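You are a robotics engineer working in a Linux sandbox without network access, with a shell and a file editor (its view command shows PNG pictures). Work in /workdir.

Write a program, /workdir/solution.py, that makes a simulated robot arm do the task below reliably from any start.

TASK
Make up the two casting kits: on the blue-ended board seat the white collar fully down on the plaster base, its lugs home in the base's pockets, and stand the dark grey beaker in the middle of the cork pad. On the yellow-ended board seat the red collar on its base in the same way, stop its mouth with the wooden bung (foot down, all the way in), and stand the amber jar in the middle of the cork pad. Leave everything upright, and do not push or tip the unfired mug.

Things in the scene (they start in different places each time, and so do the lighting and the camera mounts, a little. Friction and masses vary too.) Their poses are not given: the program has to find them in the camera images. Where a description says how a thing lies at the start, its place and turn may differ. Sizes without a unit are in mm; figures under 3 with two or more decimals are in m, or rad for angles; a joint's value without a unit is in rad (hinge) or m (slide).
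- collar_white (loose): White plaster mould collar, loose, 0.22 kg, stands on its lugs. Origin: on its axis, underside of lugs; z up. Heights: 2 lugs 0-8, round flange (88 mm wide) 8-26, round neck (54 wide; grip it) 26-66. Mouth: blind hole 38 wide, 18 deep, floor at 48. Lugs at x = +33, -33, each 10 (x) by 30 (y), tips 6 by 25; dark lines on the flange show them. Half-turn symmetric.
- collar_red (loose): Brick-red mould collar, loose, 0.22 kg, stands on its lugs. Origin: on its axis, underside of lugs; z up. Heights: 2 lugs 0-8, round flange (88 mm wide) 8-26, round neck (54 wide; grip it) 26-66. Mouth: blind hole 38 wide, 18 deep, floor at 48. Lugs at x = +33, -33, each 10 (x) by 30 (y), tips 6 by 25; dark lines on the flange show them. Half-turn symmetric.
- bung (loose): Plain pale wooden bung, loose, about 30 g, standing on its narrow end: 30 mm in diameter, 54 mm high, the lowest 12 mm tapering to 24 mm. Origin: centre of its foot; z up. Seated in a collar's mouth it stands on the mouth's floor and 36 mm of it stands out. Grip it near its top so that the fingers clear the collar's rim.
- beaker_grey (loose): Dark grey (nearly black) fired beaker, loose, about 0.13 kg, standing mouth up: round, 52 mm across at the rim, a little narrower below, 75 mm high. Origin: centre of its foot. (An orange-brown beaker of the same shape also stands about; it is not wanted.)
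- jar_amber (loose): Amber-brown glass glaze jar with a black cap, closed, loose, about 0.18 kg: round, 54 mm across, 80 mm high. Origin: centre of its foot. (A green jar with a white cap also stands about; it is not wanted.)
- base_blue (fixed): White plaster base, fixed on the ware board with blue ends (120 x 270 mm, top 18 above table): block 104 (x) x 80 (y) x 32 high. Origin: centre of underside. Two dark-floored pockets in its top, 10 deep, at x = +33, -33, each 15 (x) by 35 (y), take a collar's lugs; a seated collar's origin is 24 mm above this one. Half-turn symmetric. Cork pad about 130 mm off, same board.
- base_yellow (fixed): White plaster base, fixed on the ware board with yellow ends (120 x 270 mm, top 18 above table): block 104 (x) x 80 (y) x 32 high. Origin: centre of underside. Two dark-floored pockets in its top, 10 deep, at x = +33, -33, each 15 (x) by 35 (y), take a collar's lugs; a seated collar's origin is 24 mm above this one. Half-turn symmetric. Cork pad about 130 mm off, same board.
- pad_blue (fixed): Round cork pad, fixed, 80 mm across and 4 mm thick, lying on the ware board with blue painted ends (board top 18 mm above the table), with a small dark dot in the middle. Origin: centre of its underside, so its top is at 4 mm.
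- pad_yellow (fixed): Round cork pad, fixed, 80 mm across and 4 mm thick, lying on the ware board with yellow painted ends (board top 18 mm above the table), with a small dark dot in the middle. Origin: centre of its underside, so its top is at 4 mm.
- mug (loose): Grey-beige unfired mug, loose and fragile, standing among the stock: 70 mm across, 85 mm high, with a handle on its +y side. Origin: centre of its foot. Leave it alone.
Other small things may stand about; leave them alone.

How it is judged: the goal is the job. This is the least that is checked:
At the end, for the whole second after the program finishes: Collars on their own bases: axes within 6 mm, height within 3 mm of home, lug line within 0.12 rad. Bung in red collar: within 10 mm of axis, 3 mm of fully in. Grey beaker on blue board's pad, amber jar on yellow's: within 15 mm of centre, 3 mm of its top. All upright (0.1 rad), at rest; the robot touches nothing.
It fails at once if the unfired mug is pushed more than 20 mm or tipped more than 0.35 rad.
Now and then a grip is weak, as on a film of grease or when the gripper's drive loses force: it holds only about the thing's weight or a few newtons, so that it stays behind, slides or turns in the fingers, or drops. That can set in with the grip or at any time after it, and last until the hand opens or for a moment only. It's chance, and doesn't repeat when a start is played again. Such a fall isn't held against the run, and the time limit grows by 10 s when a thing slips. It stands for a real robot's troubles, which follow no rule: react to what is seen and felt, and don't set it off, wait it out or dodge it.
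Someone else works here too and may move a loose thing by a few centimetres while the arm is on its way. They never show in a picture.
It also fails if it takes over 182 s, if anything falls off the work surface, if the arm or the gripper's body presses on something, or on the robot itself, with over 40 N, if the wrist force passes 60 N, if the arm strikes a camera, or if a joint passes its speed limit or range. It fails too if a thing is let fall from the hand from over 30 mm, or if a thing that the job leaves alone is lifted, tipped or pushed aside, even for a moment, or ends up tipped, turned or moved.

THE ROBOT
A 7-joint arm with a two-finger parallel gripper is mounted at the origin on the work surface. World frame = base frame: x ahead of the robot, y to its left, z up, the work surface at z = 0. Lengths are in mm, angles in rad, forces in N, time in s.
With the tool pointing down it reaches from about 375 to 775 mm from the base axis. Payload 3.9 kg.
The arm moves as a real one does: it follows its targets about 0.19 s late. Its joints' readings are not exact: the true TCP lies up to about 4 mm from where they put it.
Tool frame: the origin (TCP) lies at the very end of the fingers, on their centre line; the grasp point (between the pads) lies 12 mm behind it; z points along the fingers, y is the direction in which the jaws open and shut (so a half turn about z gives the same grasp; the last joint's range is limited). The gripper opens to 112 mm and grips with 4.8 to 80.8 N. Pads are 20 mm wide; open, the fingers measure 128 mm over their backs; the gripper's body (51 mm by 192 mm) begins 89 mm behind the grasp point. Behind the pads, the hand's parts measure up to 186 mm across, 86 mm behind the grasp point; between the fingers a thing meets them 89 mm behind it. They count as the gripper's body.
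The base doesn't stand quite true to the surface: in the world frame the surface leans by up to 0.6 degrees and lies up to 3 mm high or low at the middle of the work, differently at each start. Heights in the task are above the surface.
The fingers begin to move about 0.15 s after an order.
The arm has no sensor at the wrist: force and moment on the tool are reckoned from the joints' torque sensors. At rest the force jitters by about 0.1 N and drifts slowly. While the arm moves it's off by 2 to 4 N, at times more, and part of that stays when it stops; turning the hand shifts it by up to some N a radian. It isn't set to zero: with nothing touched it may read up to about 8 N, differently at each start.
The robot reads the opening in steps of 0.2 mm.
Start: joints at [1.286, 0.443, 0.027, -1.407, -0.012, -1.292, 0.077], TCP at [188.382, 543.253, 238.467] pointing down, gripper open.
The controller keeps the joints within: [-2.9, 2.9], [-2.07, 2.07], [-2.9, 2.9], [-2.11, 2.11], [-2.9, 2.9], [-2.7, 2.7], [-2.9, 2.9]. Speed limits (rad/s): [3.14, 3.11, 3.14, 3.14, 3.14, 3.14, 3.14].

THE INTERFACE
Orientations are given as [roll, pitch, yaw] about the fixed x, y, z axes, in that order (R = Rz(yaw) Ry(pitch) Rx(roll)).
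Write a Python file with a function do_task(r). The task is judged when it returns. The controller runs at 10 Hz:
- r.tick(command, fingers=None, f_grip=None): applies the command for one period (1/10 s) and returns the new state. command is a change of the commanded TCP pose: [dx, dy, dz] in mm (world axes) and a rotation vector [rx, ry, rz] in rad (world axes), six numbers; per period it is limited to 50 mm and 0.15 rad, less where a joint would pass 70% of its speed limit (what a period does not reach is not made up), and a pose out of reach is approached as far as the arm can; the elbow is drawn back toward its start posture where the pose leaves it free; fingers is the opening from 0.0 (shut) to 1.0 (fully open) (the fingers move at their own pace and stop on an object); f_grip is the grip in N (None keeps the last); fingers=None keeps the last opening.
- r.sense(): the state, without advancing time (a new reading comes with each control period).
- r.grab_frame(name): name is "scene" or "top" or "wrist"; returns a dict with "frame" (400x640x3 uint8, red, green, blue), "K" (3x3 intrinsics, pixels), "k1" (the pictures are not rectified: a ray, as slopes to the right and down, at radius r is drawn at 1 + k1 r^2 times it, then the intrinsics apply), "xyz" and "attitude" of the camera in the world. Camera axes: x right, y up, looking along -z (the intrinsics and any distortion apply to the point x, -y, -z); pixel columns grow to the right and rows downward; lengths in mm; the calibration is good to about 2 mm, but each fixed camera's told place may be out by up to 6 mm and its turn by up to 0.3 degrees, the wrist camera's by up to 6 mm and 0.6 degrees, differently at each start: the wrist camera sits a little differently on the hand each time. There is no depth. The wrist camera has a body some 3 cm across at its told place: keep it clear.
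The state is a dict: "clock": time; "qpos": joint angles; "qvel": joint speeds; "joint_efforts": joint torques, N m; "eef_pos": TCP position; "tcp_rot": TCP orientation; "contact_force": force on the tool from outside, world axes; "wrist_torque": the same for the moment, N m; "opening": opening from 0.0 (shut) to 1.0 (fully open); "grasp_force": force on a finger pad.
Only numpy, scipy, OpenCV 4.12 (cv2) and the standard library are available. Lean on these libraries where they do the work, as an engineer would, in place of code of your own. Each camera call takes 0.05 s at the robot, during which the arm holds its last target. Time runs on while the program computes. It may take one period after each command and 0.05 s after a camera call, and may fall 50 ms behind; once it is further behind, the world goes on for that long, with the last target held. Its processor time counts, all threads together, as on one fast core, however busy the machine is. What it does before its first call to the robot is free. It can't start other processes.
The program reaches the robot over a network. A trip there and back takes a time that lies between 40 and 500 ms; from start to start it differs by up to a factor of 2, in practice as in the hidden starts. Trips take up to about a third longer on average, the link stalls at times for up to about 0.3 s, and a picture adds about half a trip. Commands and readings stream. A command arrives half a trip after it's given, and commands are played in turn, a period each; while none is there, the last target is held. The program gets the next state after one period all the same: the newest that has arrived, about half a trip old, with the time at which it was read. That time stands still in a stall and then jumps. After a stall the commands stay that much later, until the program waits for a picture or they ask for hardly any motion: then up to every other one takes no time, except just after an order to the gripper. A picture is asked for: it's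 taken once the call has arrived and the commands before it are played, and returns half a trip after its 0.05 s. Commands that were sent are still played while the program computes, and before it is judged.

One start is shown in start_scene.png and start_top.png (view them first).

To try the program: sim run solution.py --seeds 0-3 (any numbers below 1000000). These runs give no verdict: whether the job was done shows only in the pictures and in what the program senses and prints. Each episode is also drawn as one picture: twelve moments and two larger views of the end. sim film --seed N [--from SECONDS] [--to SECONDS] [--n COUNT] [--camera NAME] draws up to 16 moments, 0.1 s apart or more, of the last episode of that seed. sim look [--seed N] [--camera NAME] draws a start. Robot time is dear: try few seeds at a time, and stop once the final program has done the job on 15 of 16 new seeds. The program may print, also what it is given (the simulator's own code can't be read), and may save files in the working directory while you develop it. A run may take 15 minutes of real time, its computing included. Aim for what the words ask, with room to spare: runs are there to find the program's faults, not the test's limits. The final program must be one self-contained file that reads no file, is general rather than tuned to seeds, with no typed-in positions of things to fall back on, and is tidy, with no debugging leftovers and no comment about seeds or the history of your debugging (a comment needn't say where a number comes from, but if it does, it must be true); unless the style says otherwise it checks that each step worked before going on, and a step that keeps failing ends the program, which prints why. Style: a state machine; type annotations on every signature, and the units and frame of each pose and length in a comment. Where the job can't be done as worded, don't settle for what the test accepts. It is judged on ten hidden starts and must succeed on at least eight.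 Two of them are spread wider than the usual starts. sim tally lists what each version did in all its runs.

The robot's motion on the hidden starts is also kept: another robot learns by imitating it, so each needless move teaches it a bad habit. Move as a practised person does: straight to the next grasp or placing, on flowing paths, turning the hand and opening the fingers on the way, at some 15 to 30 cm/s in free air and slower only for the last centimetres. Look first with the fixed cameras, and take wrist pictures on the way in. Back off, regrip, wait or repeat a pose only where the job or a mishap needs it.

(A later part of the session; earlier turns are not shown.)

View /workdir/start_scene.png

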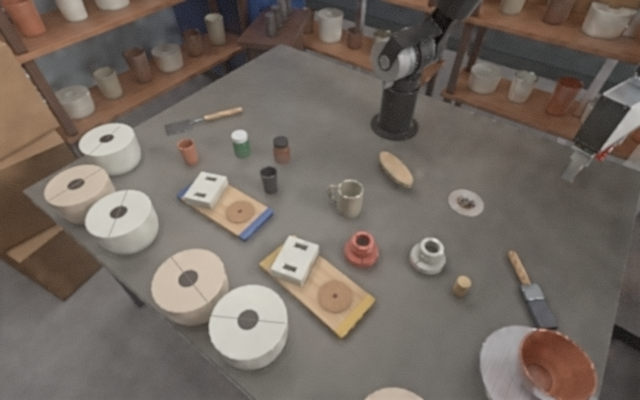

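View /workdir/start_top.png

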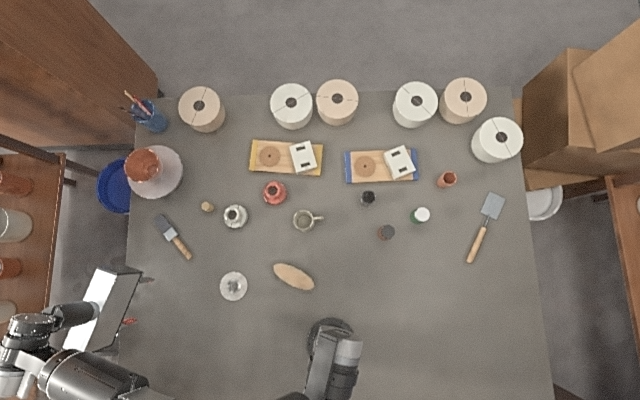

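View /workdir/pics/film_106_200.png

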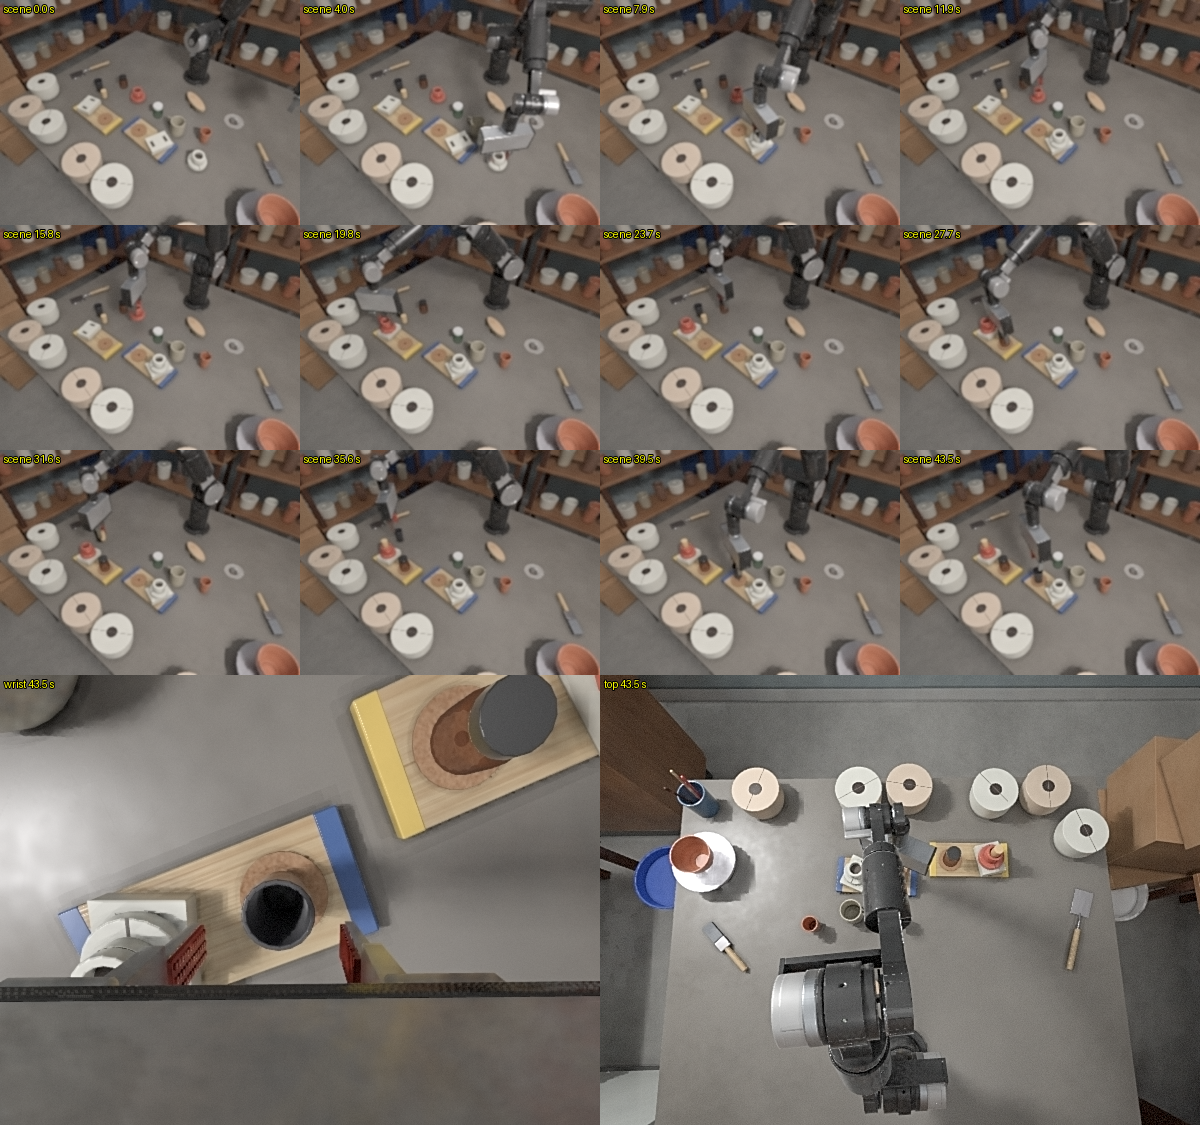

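```bash
cd /workdir && cat > dev/ends.py <<'E'
import sys,glob,cv2,numpy as np
rows=[]
for s in sys.argv[1:]:
    f=sorted(glob.glob(f'pics/film_*_{s}.png'))[-1]
    im=cv2.imread(f)
    sc=cv2.resize(im[450:675,900:1200],(600,450),interpolation=cv2.INTER_CUBIC)
    r=np.hstack([sc,im[675:1125]])
    cv2.putText(r,s,(200,30),0,1,(0,255,255),2)
    rows.append(r)
cv2.imwrite('pics/ends.png',np.vstack(rows))
E
python3 dev/ends.py 201 202 203 && cp pics/ends.png pics/ends1.png && python3 dev/ends.py 204 205 206 207
```

View /workdir/pics/ends1.png

View /workdir/pics/ends.png

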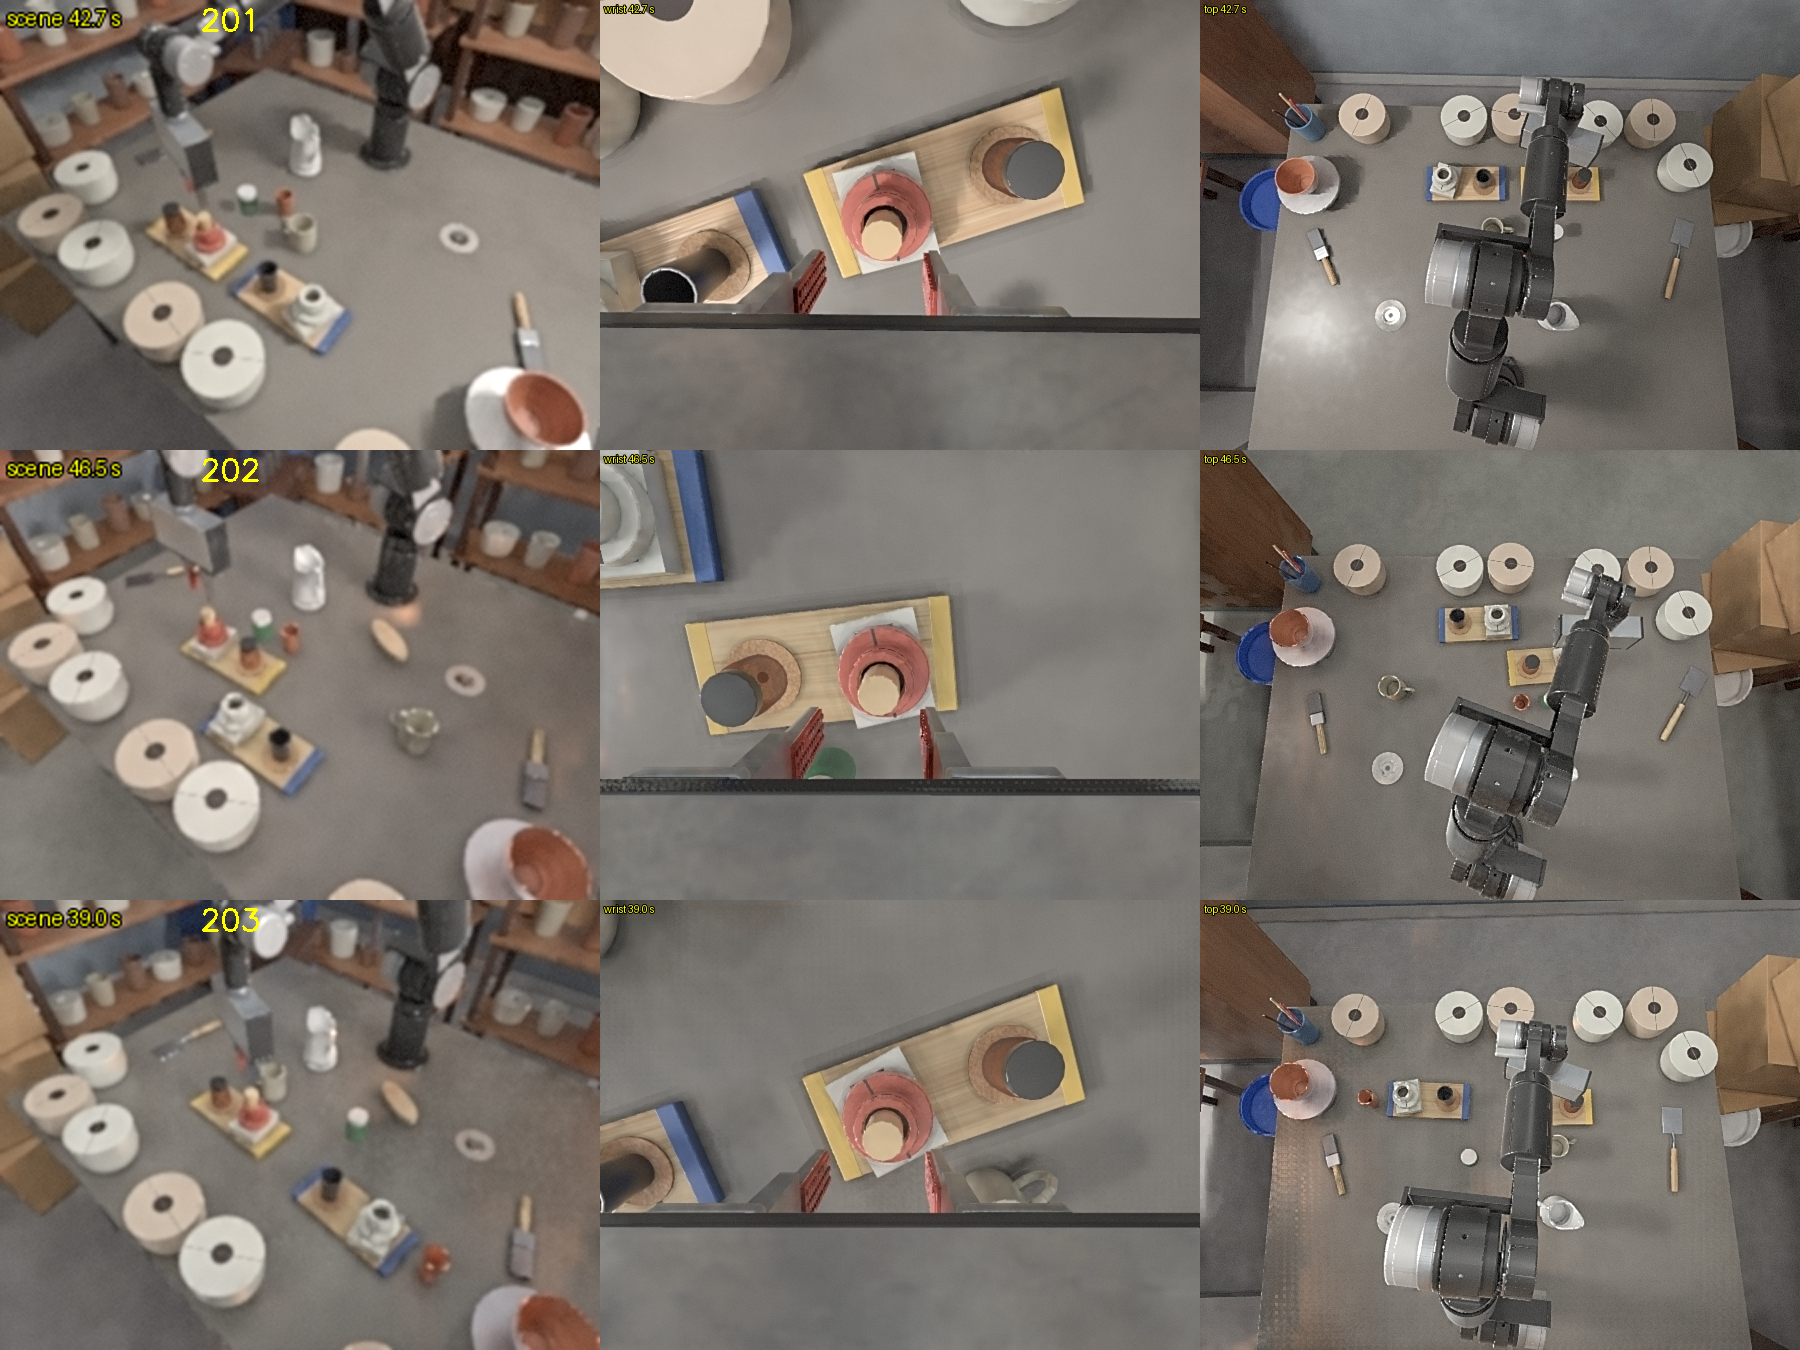

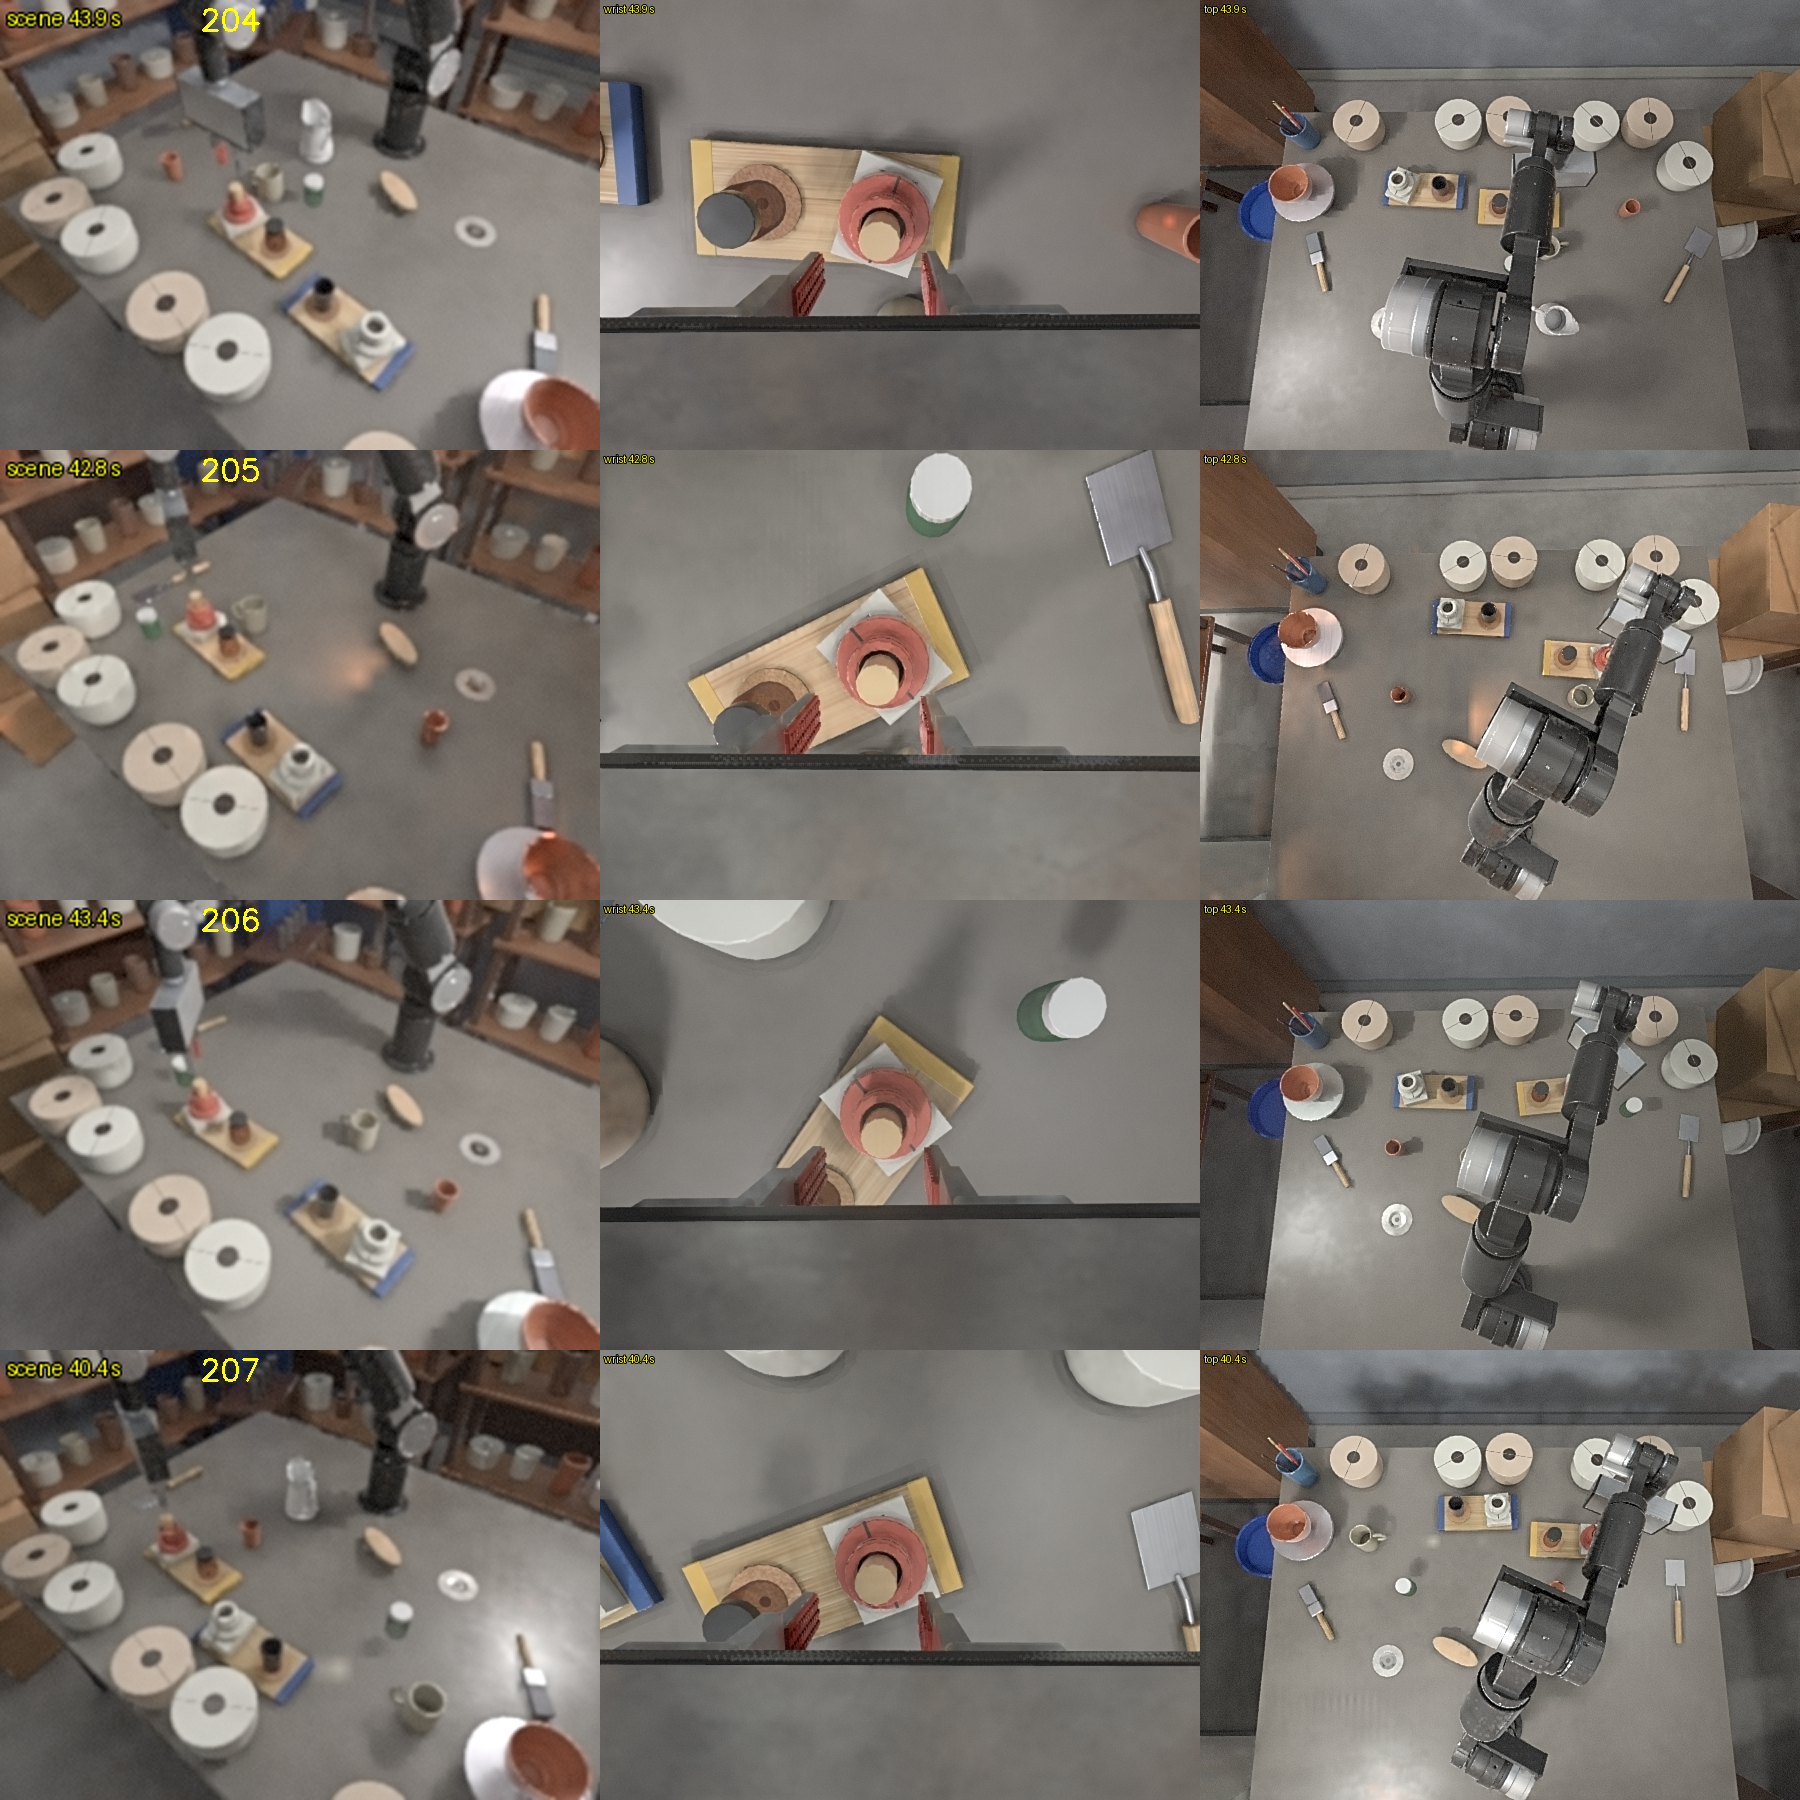

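```bash
cd /workdir && sim run solution.py --seeds 208-211 2>&1 | tail -60; python3 dev/ends.py 208 209 210 211
```

```bash
cd /workdir && sed -n 1,140p solution.py; grep -n -i -E "seed|debug|todo|open\(|pickle" solution.py
```

View /workdir/pics/ends.png

```text
seed 208: ran (41.23 s, 0.6 s of it while the program computed)
  peaks (forces smoothed over 0.04 s; joint_speed as a share of its limit): {'wrist_N': 21.76, 'joint_speed': 0.31}
  printed:
     10.3 s  collar_red is home
     17.6 s  beaker_grey is home
     26.2 s  collar_white is home
     33.0 s  jar_amber is home
     39.5 s  bung is home
     39.9 s  both kits are made up
seed 209: ran (42.98 s, 0.55 s of it while the program computed)
  peaks (forces smoothed over 0.04 s; joint_speed as a share of its limit): {'wrist_N': 28.03, 'joint_speed': 0.26}
  printed:
     10.2 s  collar_white is home
     18.0 s  jar_amber is home
     25.5 s  collar_red is home
     33.1 s  beaker_grey is home
     41.2 s  bung is home
     41.6 s  both kits are made up
seed 210: ran (47.42 s, 0.54 s of it while the program computed)
  peaks (forces smoothed over 0.04 s; joint_speed as a share of its limit): {'wrist_N': 26.01, 'joint_speed': 0.33}; upsets: ['collar_white was moved 23 mm at 3.7 s']
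  printed:
     10.7 s  collar_white is home
     18.6 s  beaker_grey is home
     22.2 s  jar_amber slipped out of the fingers
     29.2 s  jar_amber is home
     38.2 s  collar_red is home
     45.6 s  bung is home
     46.0 s  both kits are made up
seed 211: ran (43.43 s, 0.54 s of it while the program computed)
  peaks (forces smoothed over 0.04 s; joint_speed as a share of its limit): {'wrist_N': 29.38, 'joint_speed': 0.34}; upsets: ['collar_white was moved 22 mm at 2.5 s']
  printed:
     10.3 s  collar_white is home
     17.2 s  jar_amber is home
     25.7 s  collar_red is home
     32.6 s  bung is home
     41.7 s  beaker_grey is home
     42.1 s  both kits are made up
seed 208 drawn, picture: /workdir/pics/film_114_208.png
seed 209 drawn, picture: /workdir/pics/film_114_209.png
seed 210 drawn, picture: /workdir/pics/film_114_210.png
seed 211 drawn, picture: /workdir/pics/film_114_211.png
4 run
```

```text
"""Make up the two casting kits: seat both collars, stop the red one, stand the beaker and the jar on their pads.

The fixed cameras find everything roughly, the wrist camera measures each thing and each place on the way in, and a
state machine carries the things over one by one, checking every step.

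Lengths are in mm, angles in rad, forces in N. A pose is a 4x4 matrix, in the world frame (the robot's base frame)
unless its comment says otherwise. A thing's own frame has its origin under its foot and z up its axis. The tool
frame has its origin at the finger tips (TCP), z along the fingers, y along the jaws' travel and x toward the camera.
"""
from __future__ import annotations

import copy
import itertools
from dataclasses import dataclass
from enum import Enum, auto
from typing import Any, Callable, NamedTuple

import cv2
import numpy as np
from scipy.ndimage import maximum_filter1d
from scipy.optimize import least_squares
from scipy.spatial.transform import Rotation

cv2.setNumThreads(1)
Array = np.ndarray


class GiveUp(Exception):
    """The job cannot go on; the message says why."""


# ---------------------------------------------------------------------------------------------------- geometry

def make_pose(xyz: Any, rpy: Any = (0.0, 0.0, 0.0)) -> Array:
    """Pose from a position (mm) and roll, pitch, yaw (rad), in whichever frame these are given."""
    pose = np.eye(4)
    pose[:3, :3] = Rotation.from_euler("xyz", rpy).as_matrix()
    pose[:3, 3] = xyz
    return pose


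def apply(pose: Array, points: Array) -> Array:
    """Points (..., 3; mm) taken from the pose's own frame into its parent frame."""
    return points @ pose[:3, :3].T + pose[:3, 3]


def turned(pose: Array, change: Array, pivot: Array) -> Array:
    """The pose turned by the rotation vector change[3:] about pivot and shifted by change[:3] (parent frame)."""
    motion = np.eye(4)
    motion[:3, :3] = cv2.Rodrigues(np.asarray(change[3:], float))[0]
    motion[:3, 3] = pivot - motion[:3, :3] @ pivot + change[:3]
    return motion @ pose


def raised(pose: Array, by: float) -> Array:
    """The pose moved up by so many mm along its parent's z."""
    return make_pose((0, 0, by)) @ pose


def yaw_of(pose: Array) -> float:
    """Heading (rad) of the pose's x axis about its parent's z."""
    return float(np.arctan2(pose[1, 0], pose[0, 0]))


def tilt_of(pose: Array) -> float:
    """Angle (rad) between the pose's z axis and its parent's."""
    return float(np.arccos(np.clip(pose[2, 2], -1, 1)))


def levelled(pose: Array) -> Array:
    """The pose turned about its own origin, by the least angle, so that its z axis points up."""
    axis = np.cross(pose[:3, 2], (0, 0, 1))
    return turned(pose, np.r_[0, 0, 0, axis * tilt_of(pose) / max(np.linalg.norm(axis), 1e-9)], pose[:3, 3])


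def bearing(pose: Array) -> float:
    """Direction (rad) of the pose's origin from the robot's base."""
    return float(np.arctan2(pose[1, 3], pose[0, 3]))


def wrap(angle: Any, period: float = 2 * np.pi) -> Any:
    """The angle (rad) brought within half a period of zero."""
    return (angle + period / 2) % period - period / 2


def turn2(yaw: float) -> Array:
    """2x2 rotation by yaw (rad)."""
    return np.array([[np.cos(yaw), -np.sin(yaw)], [np.sin(yaw), np.cos(yaw)]])


def circle(radius: float, z: float, count: int = 24) -> Array:
    """Points (mm, own frame) on a level circle about the z axis."""
    angles = np.linspace(0, 2 * np.pi, count, endpoint=False)
    return np.c_[radius * np.cos(angles), radius * np.sin(angles), np.full(count, z)]


def corners(*spans: tuple[float, float]) -> Array:
    """Corners (mm) of the box with the given x, y and z spans."""
    return np.array(list(itertools.product(*spans)), float)


# ------------------------------------------------------------------------------------------------------ models

class Edges(NamedTuple):
    """Points on a body's visible edges, one row each (mm, the body's own frame)."""
    points: Array
    along: Array   # direction of the edge
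    out: Array     # direction from the body across the edge
    foot: Array    # z at which the edge shows instead when the wall below it faces the camera; NaN: it is not used then
    tint: Array    # RGB weights under which the body is brighter than what lies beyond the edge
    hole: Array    # whether it is the edge of a hole


LIGHTER, DARKER, REDDER, BLUER, YELLOWER = (1, 1, 1), (-1, -1, -1), (2, -2, 0), (0, 0, 2), (0, 4, -4)


def joined(*parts: Edges) -> Edges:
    return Edges(*(np.concatenate(column) for column in zip(*parts)))


def line_edges(start: Any, end: Any, out: Any, tint: Any, count: int, hole: bool = False) -> Edges:
    """A straight edge from start to end (mm, own frame)."""
    points = np.linspace(start, end, count)
    along = (points[-1] - points[0]) / np.linalg.norm(points[-1] - points[0])
    return Edges(points, np.tile(along, (count, 1)), np.tile(out, (count, 1)), points[:, 2],
                 np.tile(tint, (count, 1)), np.full(count, hole))


def round_edges(radius: float, top: float, foot: float, tint: Any, count: int, hole: bool = False) -> Edges:
    """The outline of a round wall that runs from z = foot to z = top (mm, own frame)."""
    radial = circle(1.0, 0.0, count)
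    return Edges(circle(radius, top, count), np.cross((0, 0, 1), radial), -radial if hole else radial,
                 np.full(count, float(foot)), np.tile(tint, (count, 1)), np.full(count, hole))


def oblong_edges(x: float, half: tuple[float, float], z: float, tint: Any, hole: bool = False) -> Edges:
    """The rim of a level oblong block or hole centred at (x, 0, z) with the given half sizes (mm, own frame).

    A block's wall that faces the camera is left out, since its top and its foot are easily confused.
    """
```

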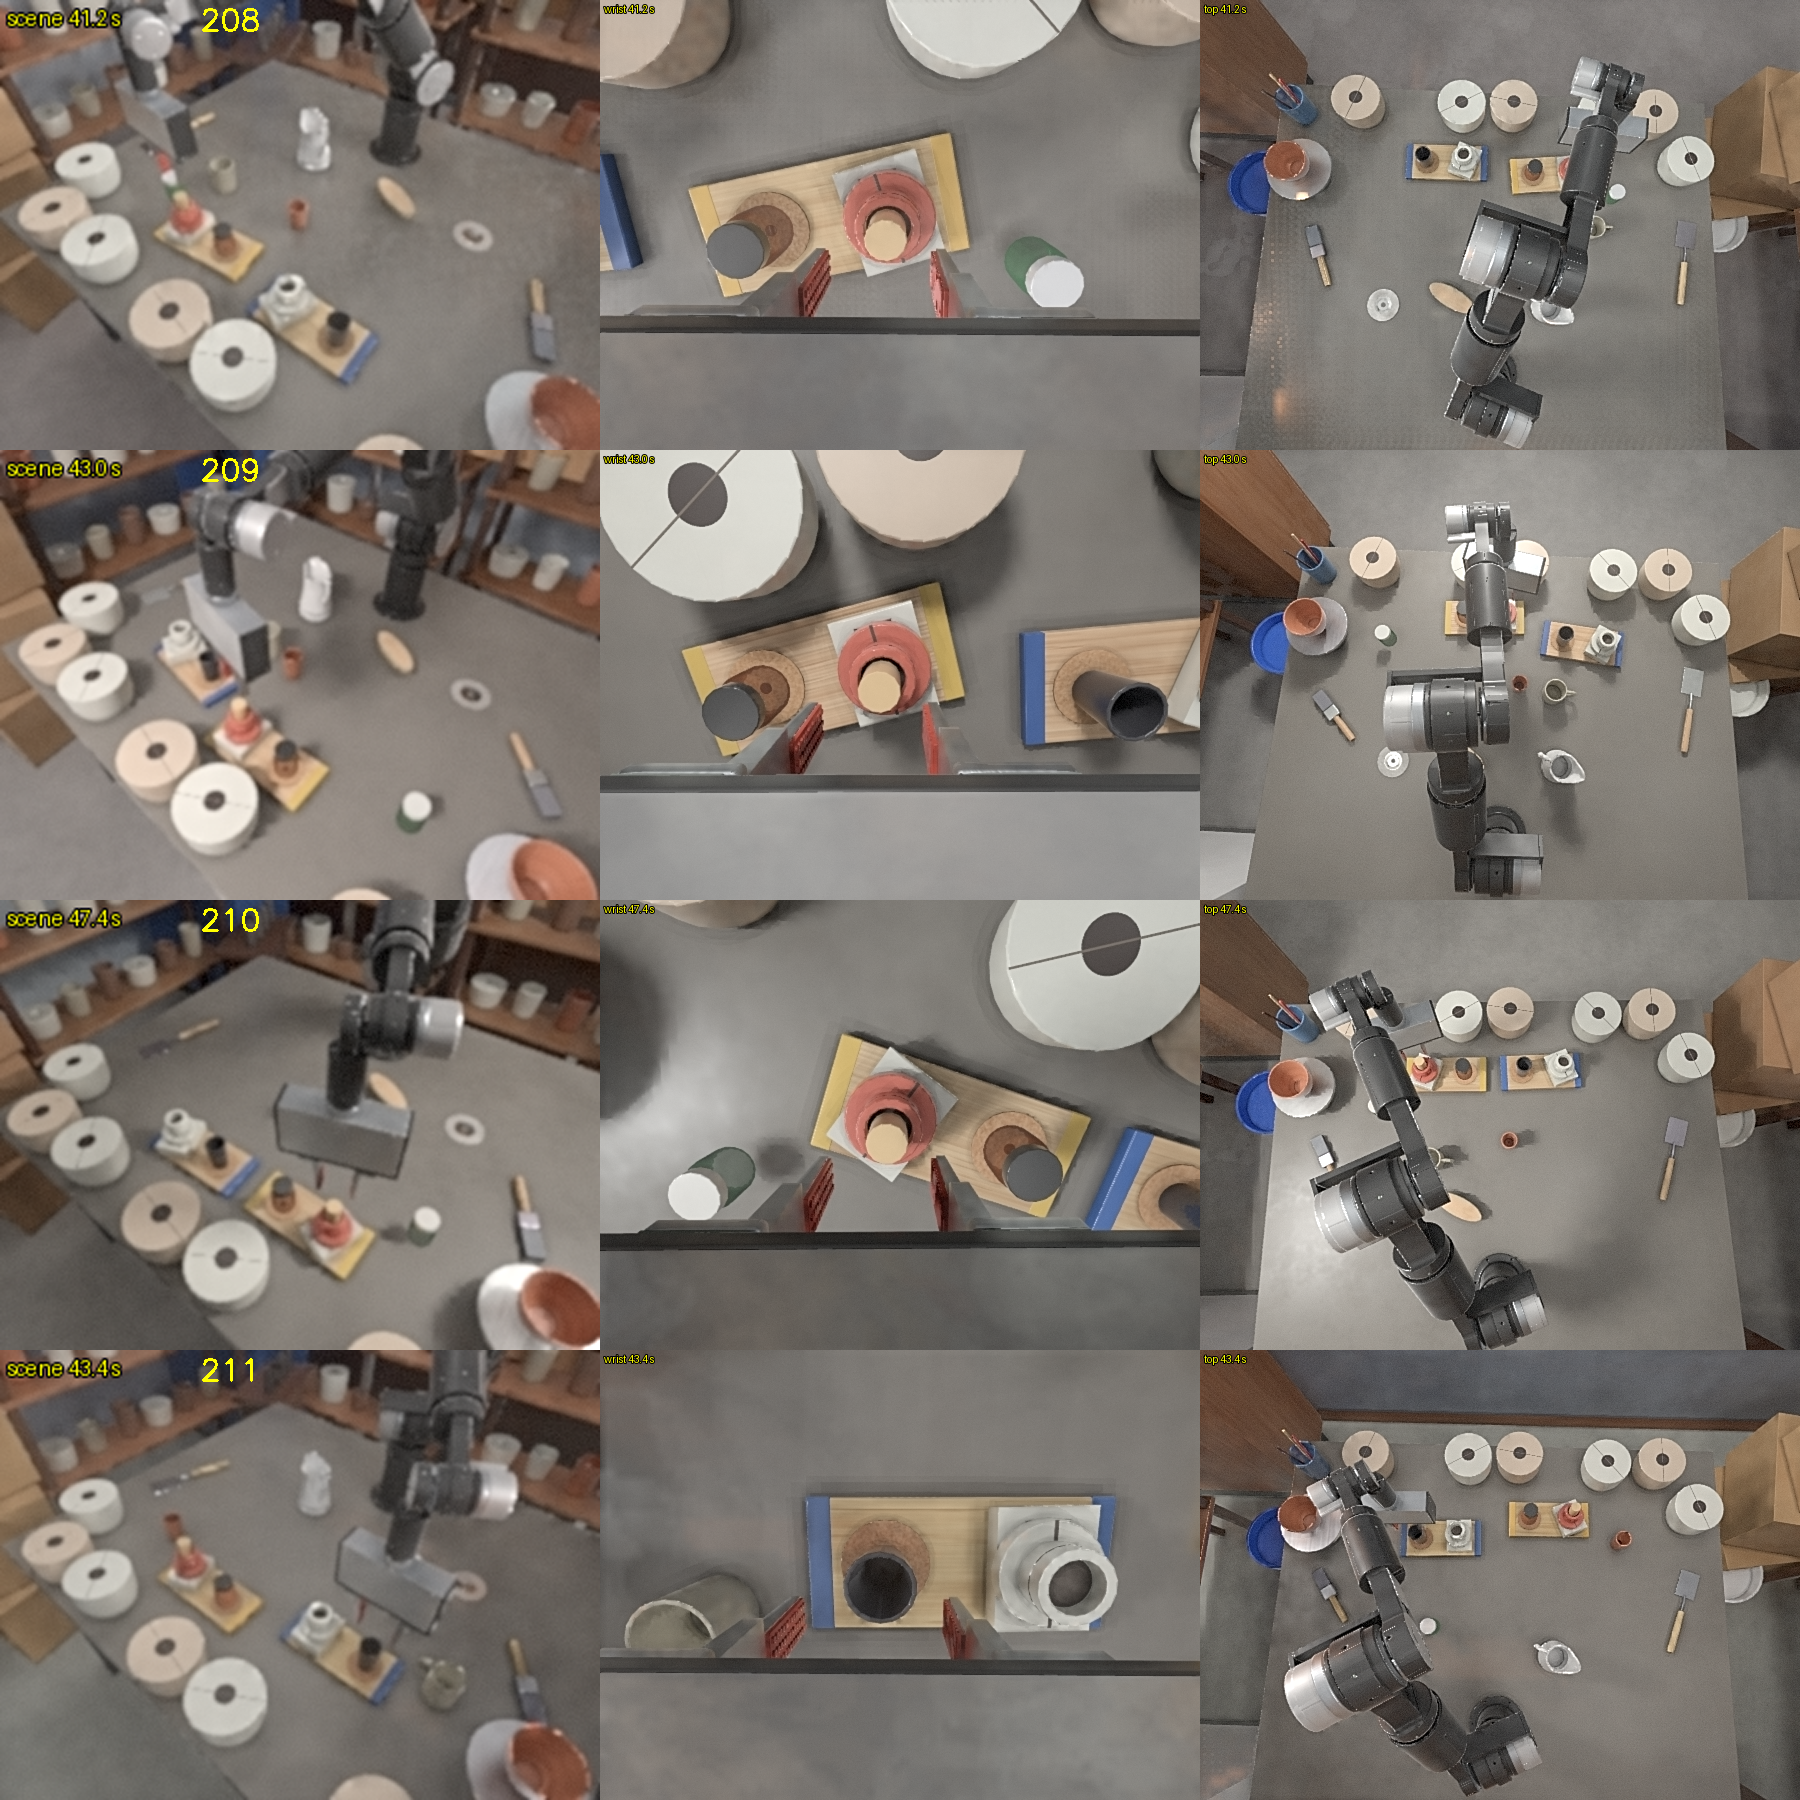

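```bash
cd /workdir && python3 -c "
import cv2,numpy as np
o=[]
for f in ['pics/film_114_209.png','pics/film_114_208.png','pics/film_114_210.png']:
    im=cv2.imread(f)[675+130:675+290,205:365]
    o.append(cv2.resize(im,None,fx=3.5,fy=3.5,interpolation=cv2.INTER_CUBIC))
cv2.imwrite('pics/a.png',np.hstack(o))"
sim run solution.py --seeds 212-215 2>&1 | tail -60; python3 dev/ends.py 212 213 214 215
```

View /workdir/pics/a.png

View /workdir/pics/ends.png

```text
seed 212: ran (42.89 s, 0.52 s of it while the program computed)
  peaks (forces smoothed over 0.04 s; joint_speed as a share of its limit): {'wrist_N': 28.44, 'joint_speed': 0.25}
  printed:
      8.8 s  beaker_grey is home
     19.2 s  collar_red is home
     27.4 s  collar_white is home
     34.4 s  jar_amber is home
     41.1 s  bung is home
     41.5 s  both kits are made up
seed 213: ran (38.22 s, 0.56 s of it while the program computed)
  peaks (forces smoothed over 0.04 s; joint_speed as a share of its limit): {'wrist_N': 19.18, 'joint_speed': 0.35}
  printed:
      8.8 s  collar_red is home
     16.0 s  collar_white is home
     21.9 s  beaker_grey is home
     30.3 s  jar_amber is home
     36.5 s  bung is home
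     36.9 s  both kits are made up
seed 214: ran (42.71 s, 0.53 s of it while the program computed)
  peaks (forces smoothed over 0.04 s; joint_speed as a share of its limit): {'wrist_N': 32.28, 'joint_speed': 0.37}; upsets: ['collar_white was moved 24 mm at 5.9 s']
  printed:
      9.2 s  jar_amber is home
     16.6 s  beaker_grey is home
     24.2 s  collar_red is home
     32.7 s  collar_white is home
     41.0 s  bung is home
     41.4 s  both kits are made up
seed 215: ran (42.07 s, 0.54 s of it while the program computed)
  peaks (forces smoothed over 0.04 s; joint_speed as a share of its limit): {'wrist_N': 21.09, 'joint_speed': 0.27}; upsets: ['collar_white was moved 25 mm at 2.2 s']
  printed:
     11.2 s  collar_red is home
     18.4 s  jar_amber is home
     24.9 s  beaker_grey is home
     32.1 s  collar_white is home
     40.3 s  bung is home
     40.7 s  both kits are made up
seed 212 drawn, picture: /workdir/pics/film_118_212.png
seed 213 drawn, picture: /workdir/pics/film_118_213.png
seed 214 drawn, picture: /workdir/pics/film_118_214.png
seed 215 drawn, picture: /workdir/pics/film_118_215.png
4 run
```

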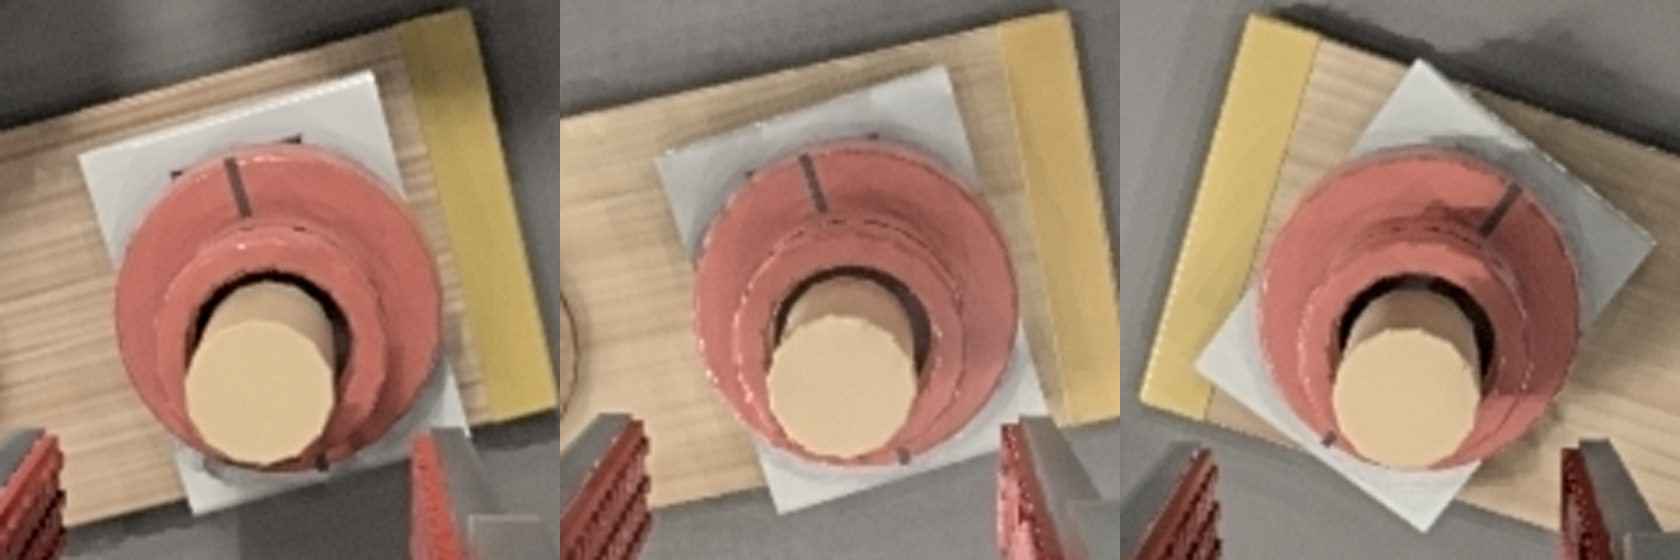

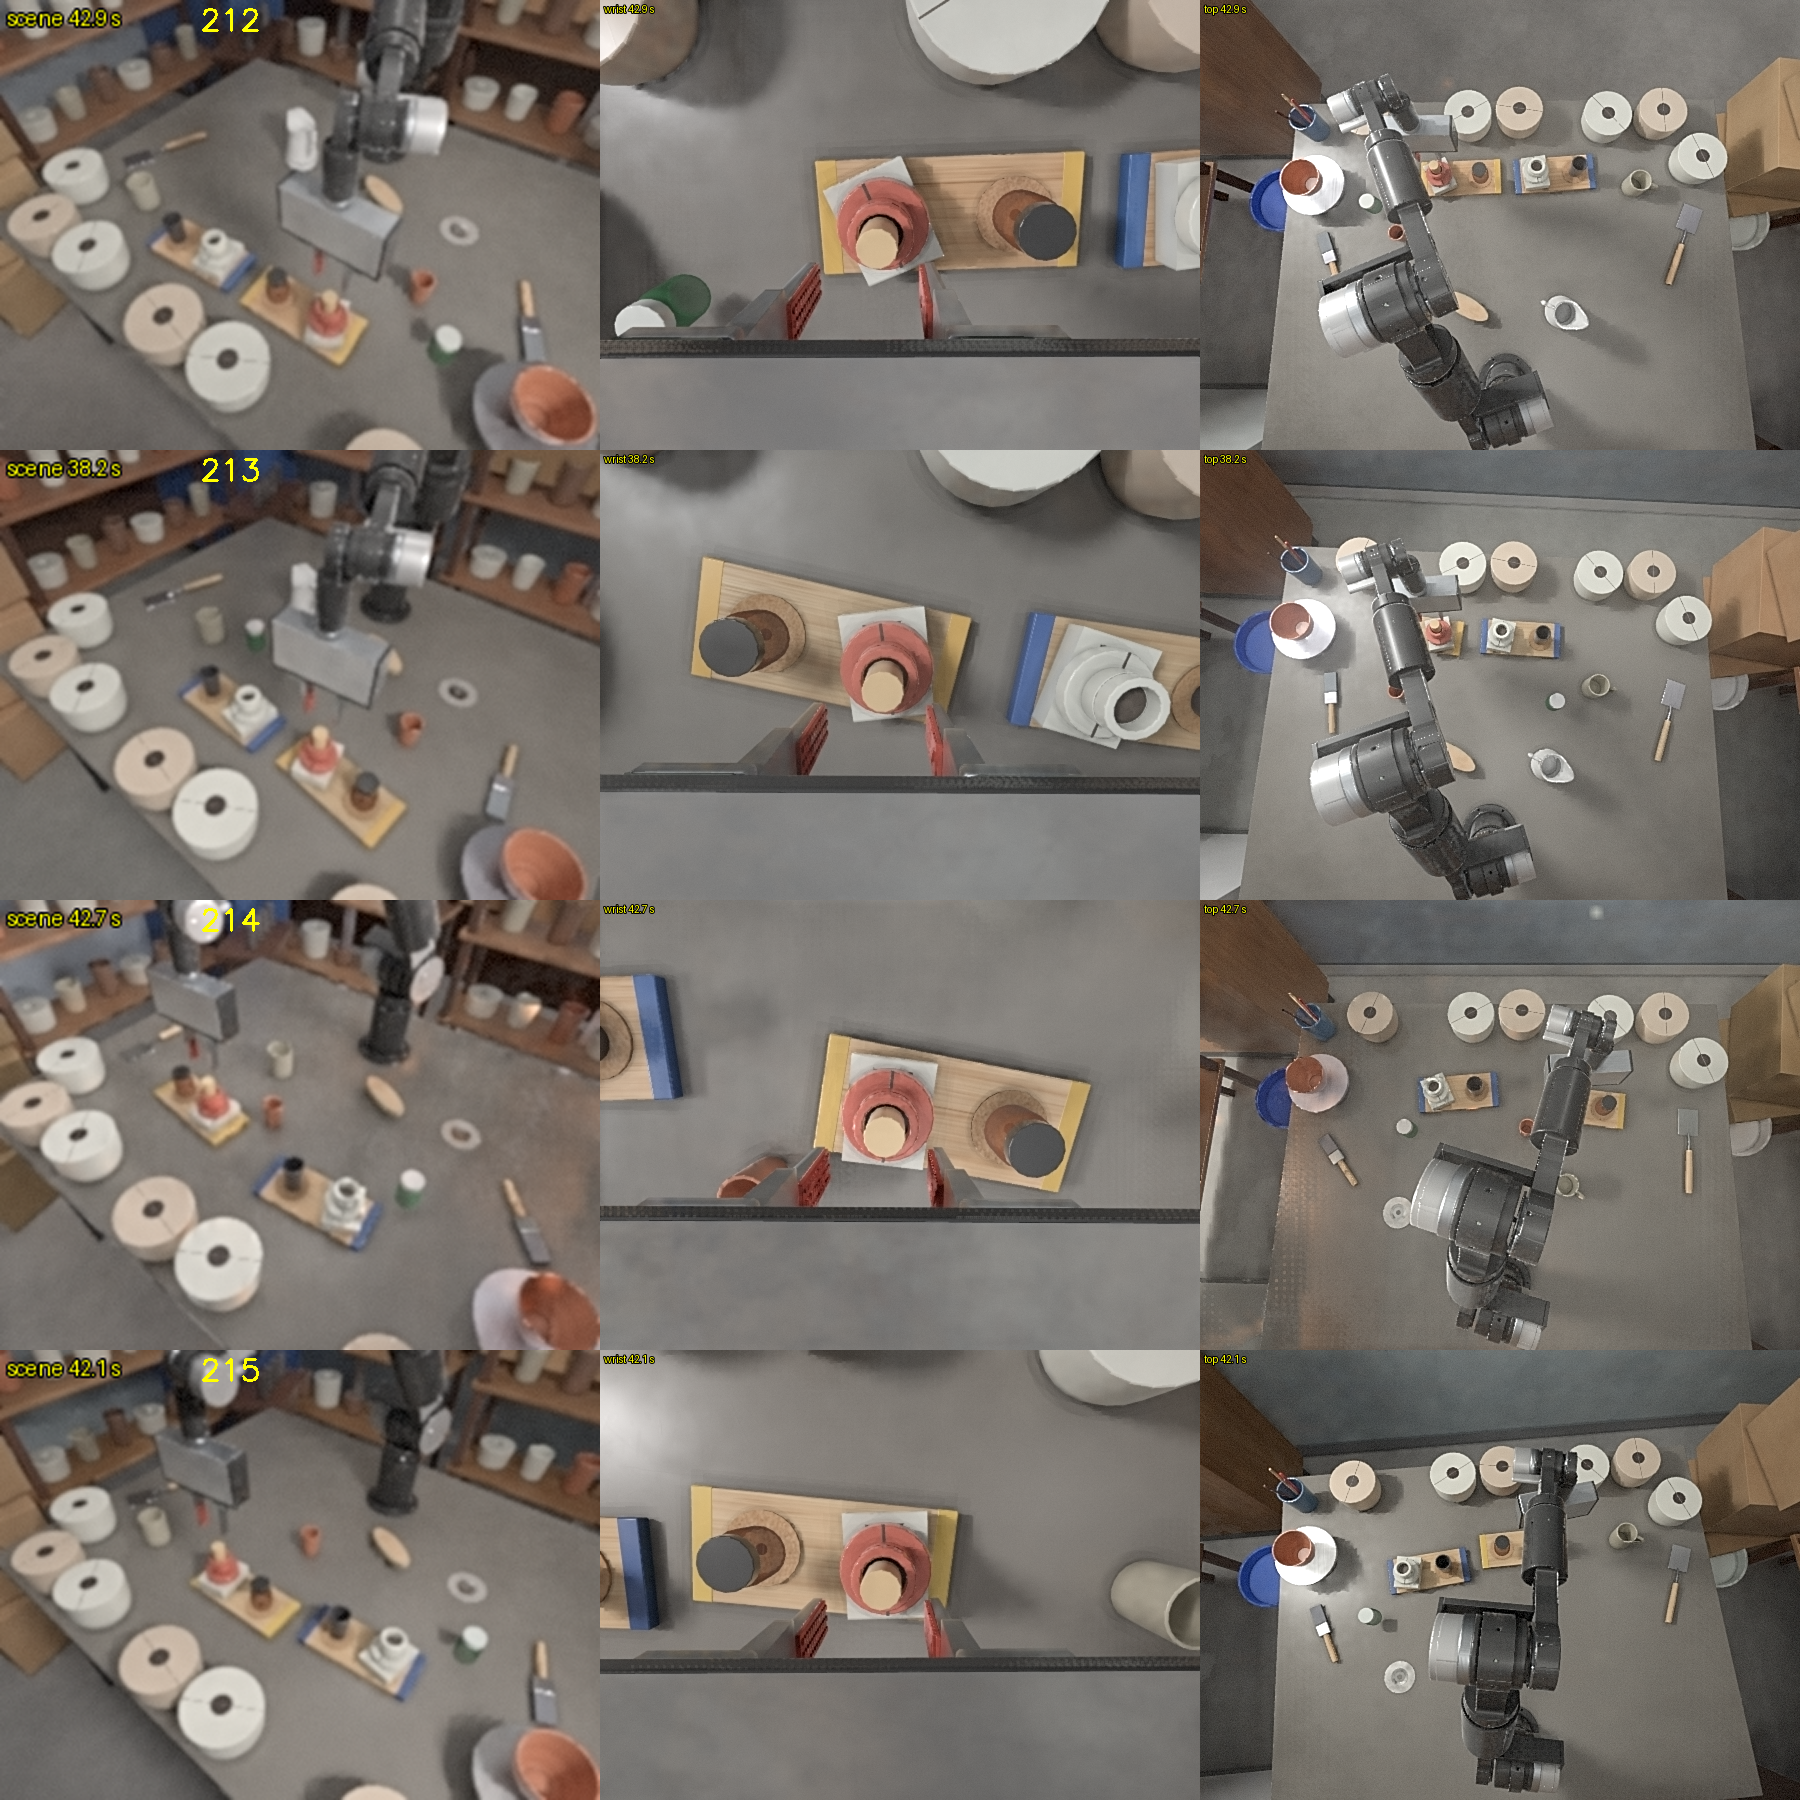

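```bash
cd /workdir && md5sum solution.py && sim tally | tail -40; python3 -m pyflakes solution.py; wc -l solution.py
```

```text
893d8deefff7996c333866d18f00f6a5  solution.py
versions 1-7: 54 runs
version 8, dev/full.py: 4 runs, on seeds 3-6; peak wrist force 21 N, highest fall 0 mm, largest shift of a thing to be left alone 0 mm
version 9, dev/fulld.py: 4 runs, on seeds 12-15; peak wrist force 23 N, highest fall 75 mm, largest shift of a thing to be left alone 7 mm
version 10, dev/full.py: 4 runs, on seeds 16-19; peak wrist force 32 N, highest fall 0 mm, largest shift of a thing to be left alone 0 mm
version 11, dev/fulld.py: 4 runs, on seeds 20-23; peak wrist force 60 N, highest fall 91 mm, largest shift of a thing to be left alone 0 mm
version 12, dev/full.py: 3 runs, on seeds 22,31,33; peak wrist force 28 N, highest fall 0 mm, largest shift of a thing to be left alone 0 mm
version 13, solution.py: 4 runs, on seeds 100-103; peak wrist force 38 N, highest fall 0 mm, largest shift of a thing to be left alone 0 mm
version 14, dev/full.py: 1 runs, on seeds 101; peak wrist force 38 N, highest fall 0 mm, largest shift of a thing to be left alone 0 mm
version 15, dev/fullc.py: 8 runs, on seeds 17,19,22,24-27,101; peak wrist force 28 N, highest fall 0 mm, largest shift of a thing to be left alone 0 mm
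version 16, dev/fullc.py: 6 runs, on seeds 19,22,24,26-27,101; peak wrist force 29 N, highest fall 14 mm, largest shift of a thing to be left alone 0 mm
version 17, dev/fullc.py: 6 runs, on seeds 19,22,28-30,101; peak wrist force 30 N, highest fall 0 mm, largest shift of a thing to be left alone 0 mm
version 18, dev/fulld.py: 4 runs, on seeds 34-37; peak wrist force 44 N, highest fall 98 mm, largest shift of a thing to be left alone 0 mm
version 19, solution.py as it stands: 16 runs, on seeds 200-215; peak wrist force 32 N, highest fall 0 mm, largest shift of a thing to be left alone 0 mm
1709 solution.py
```

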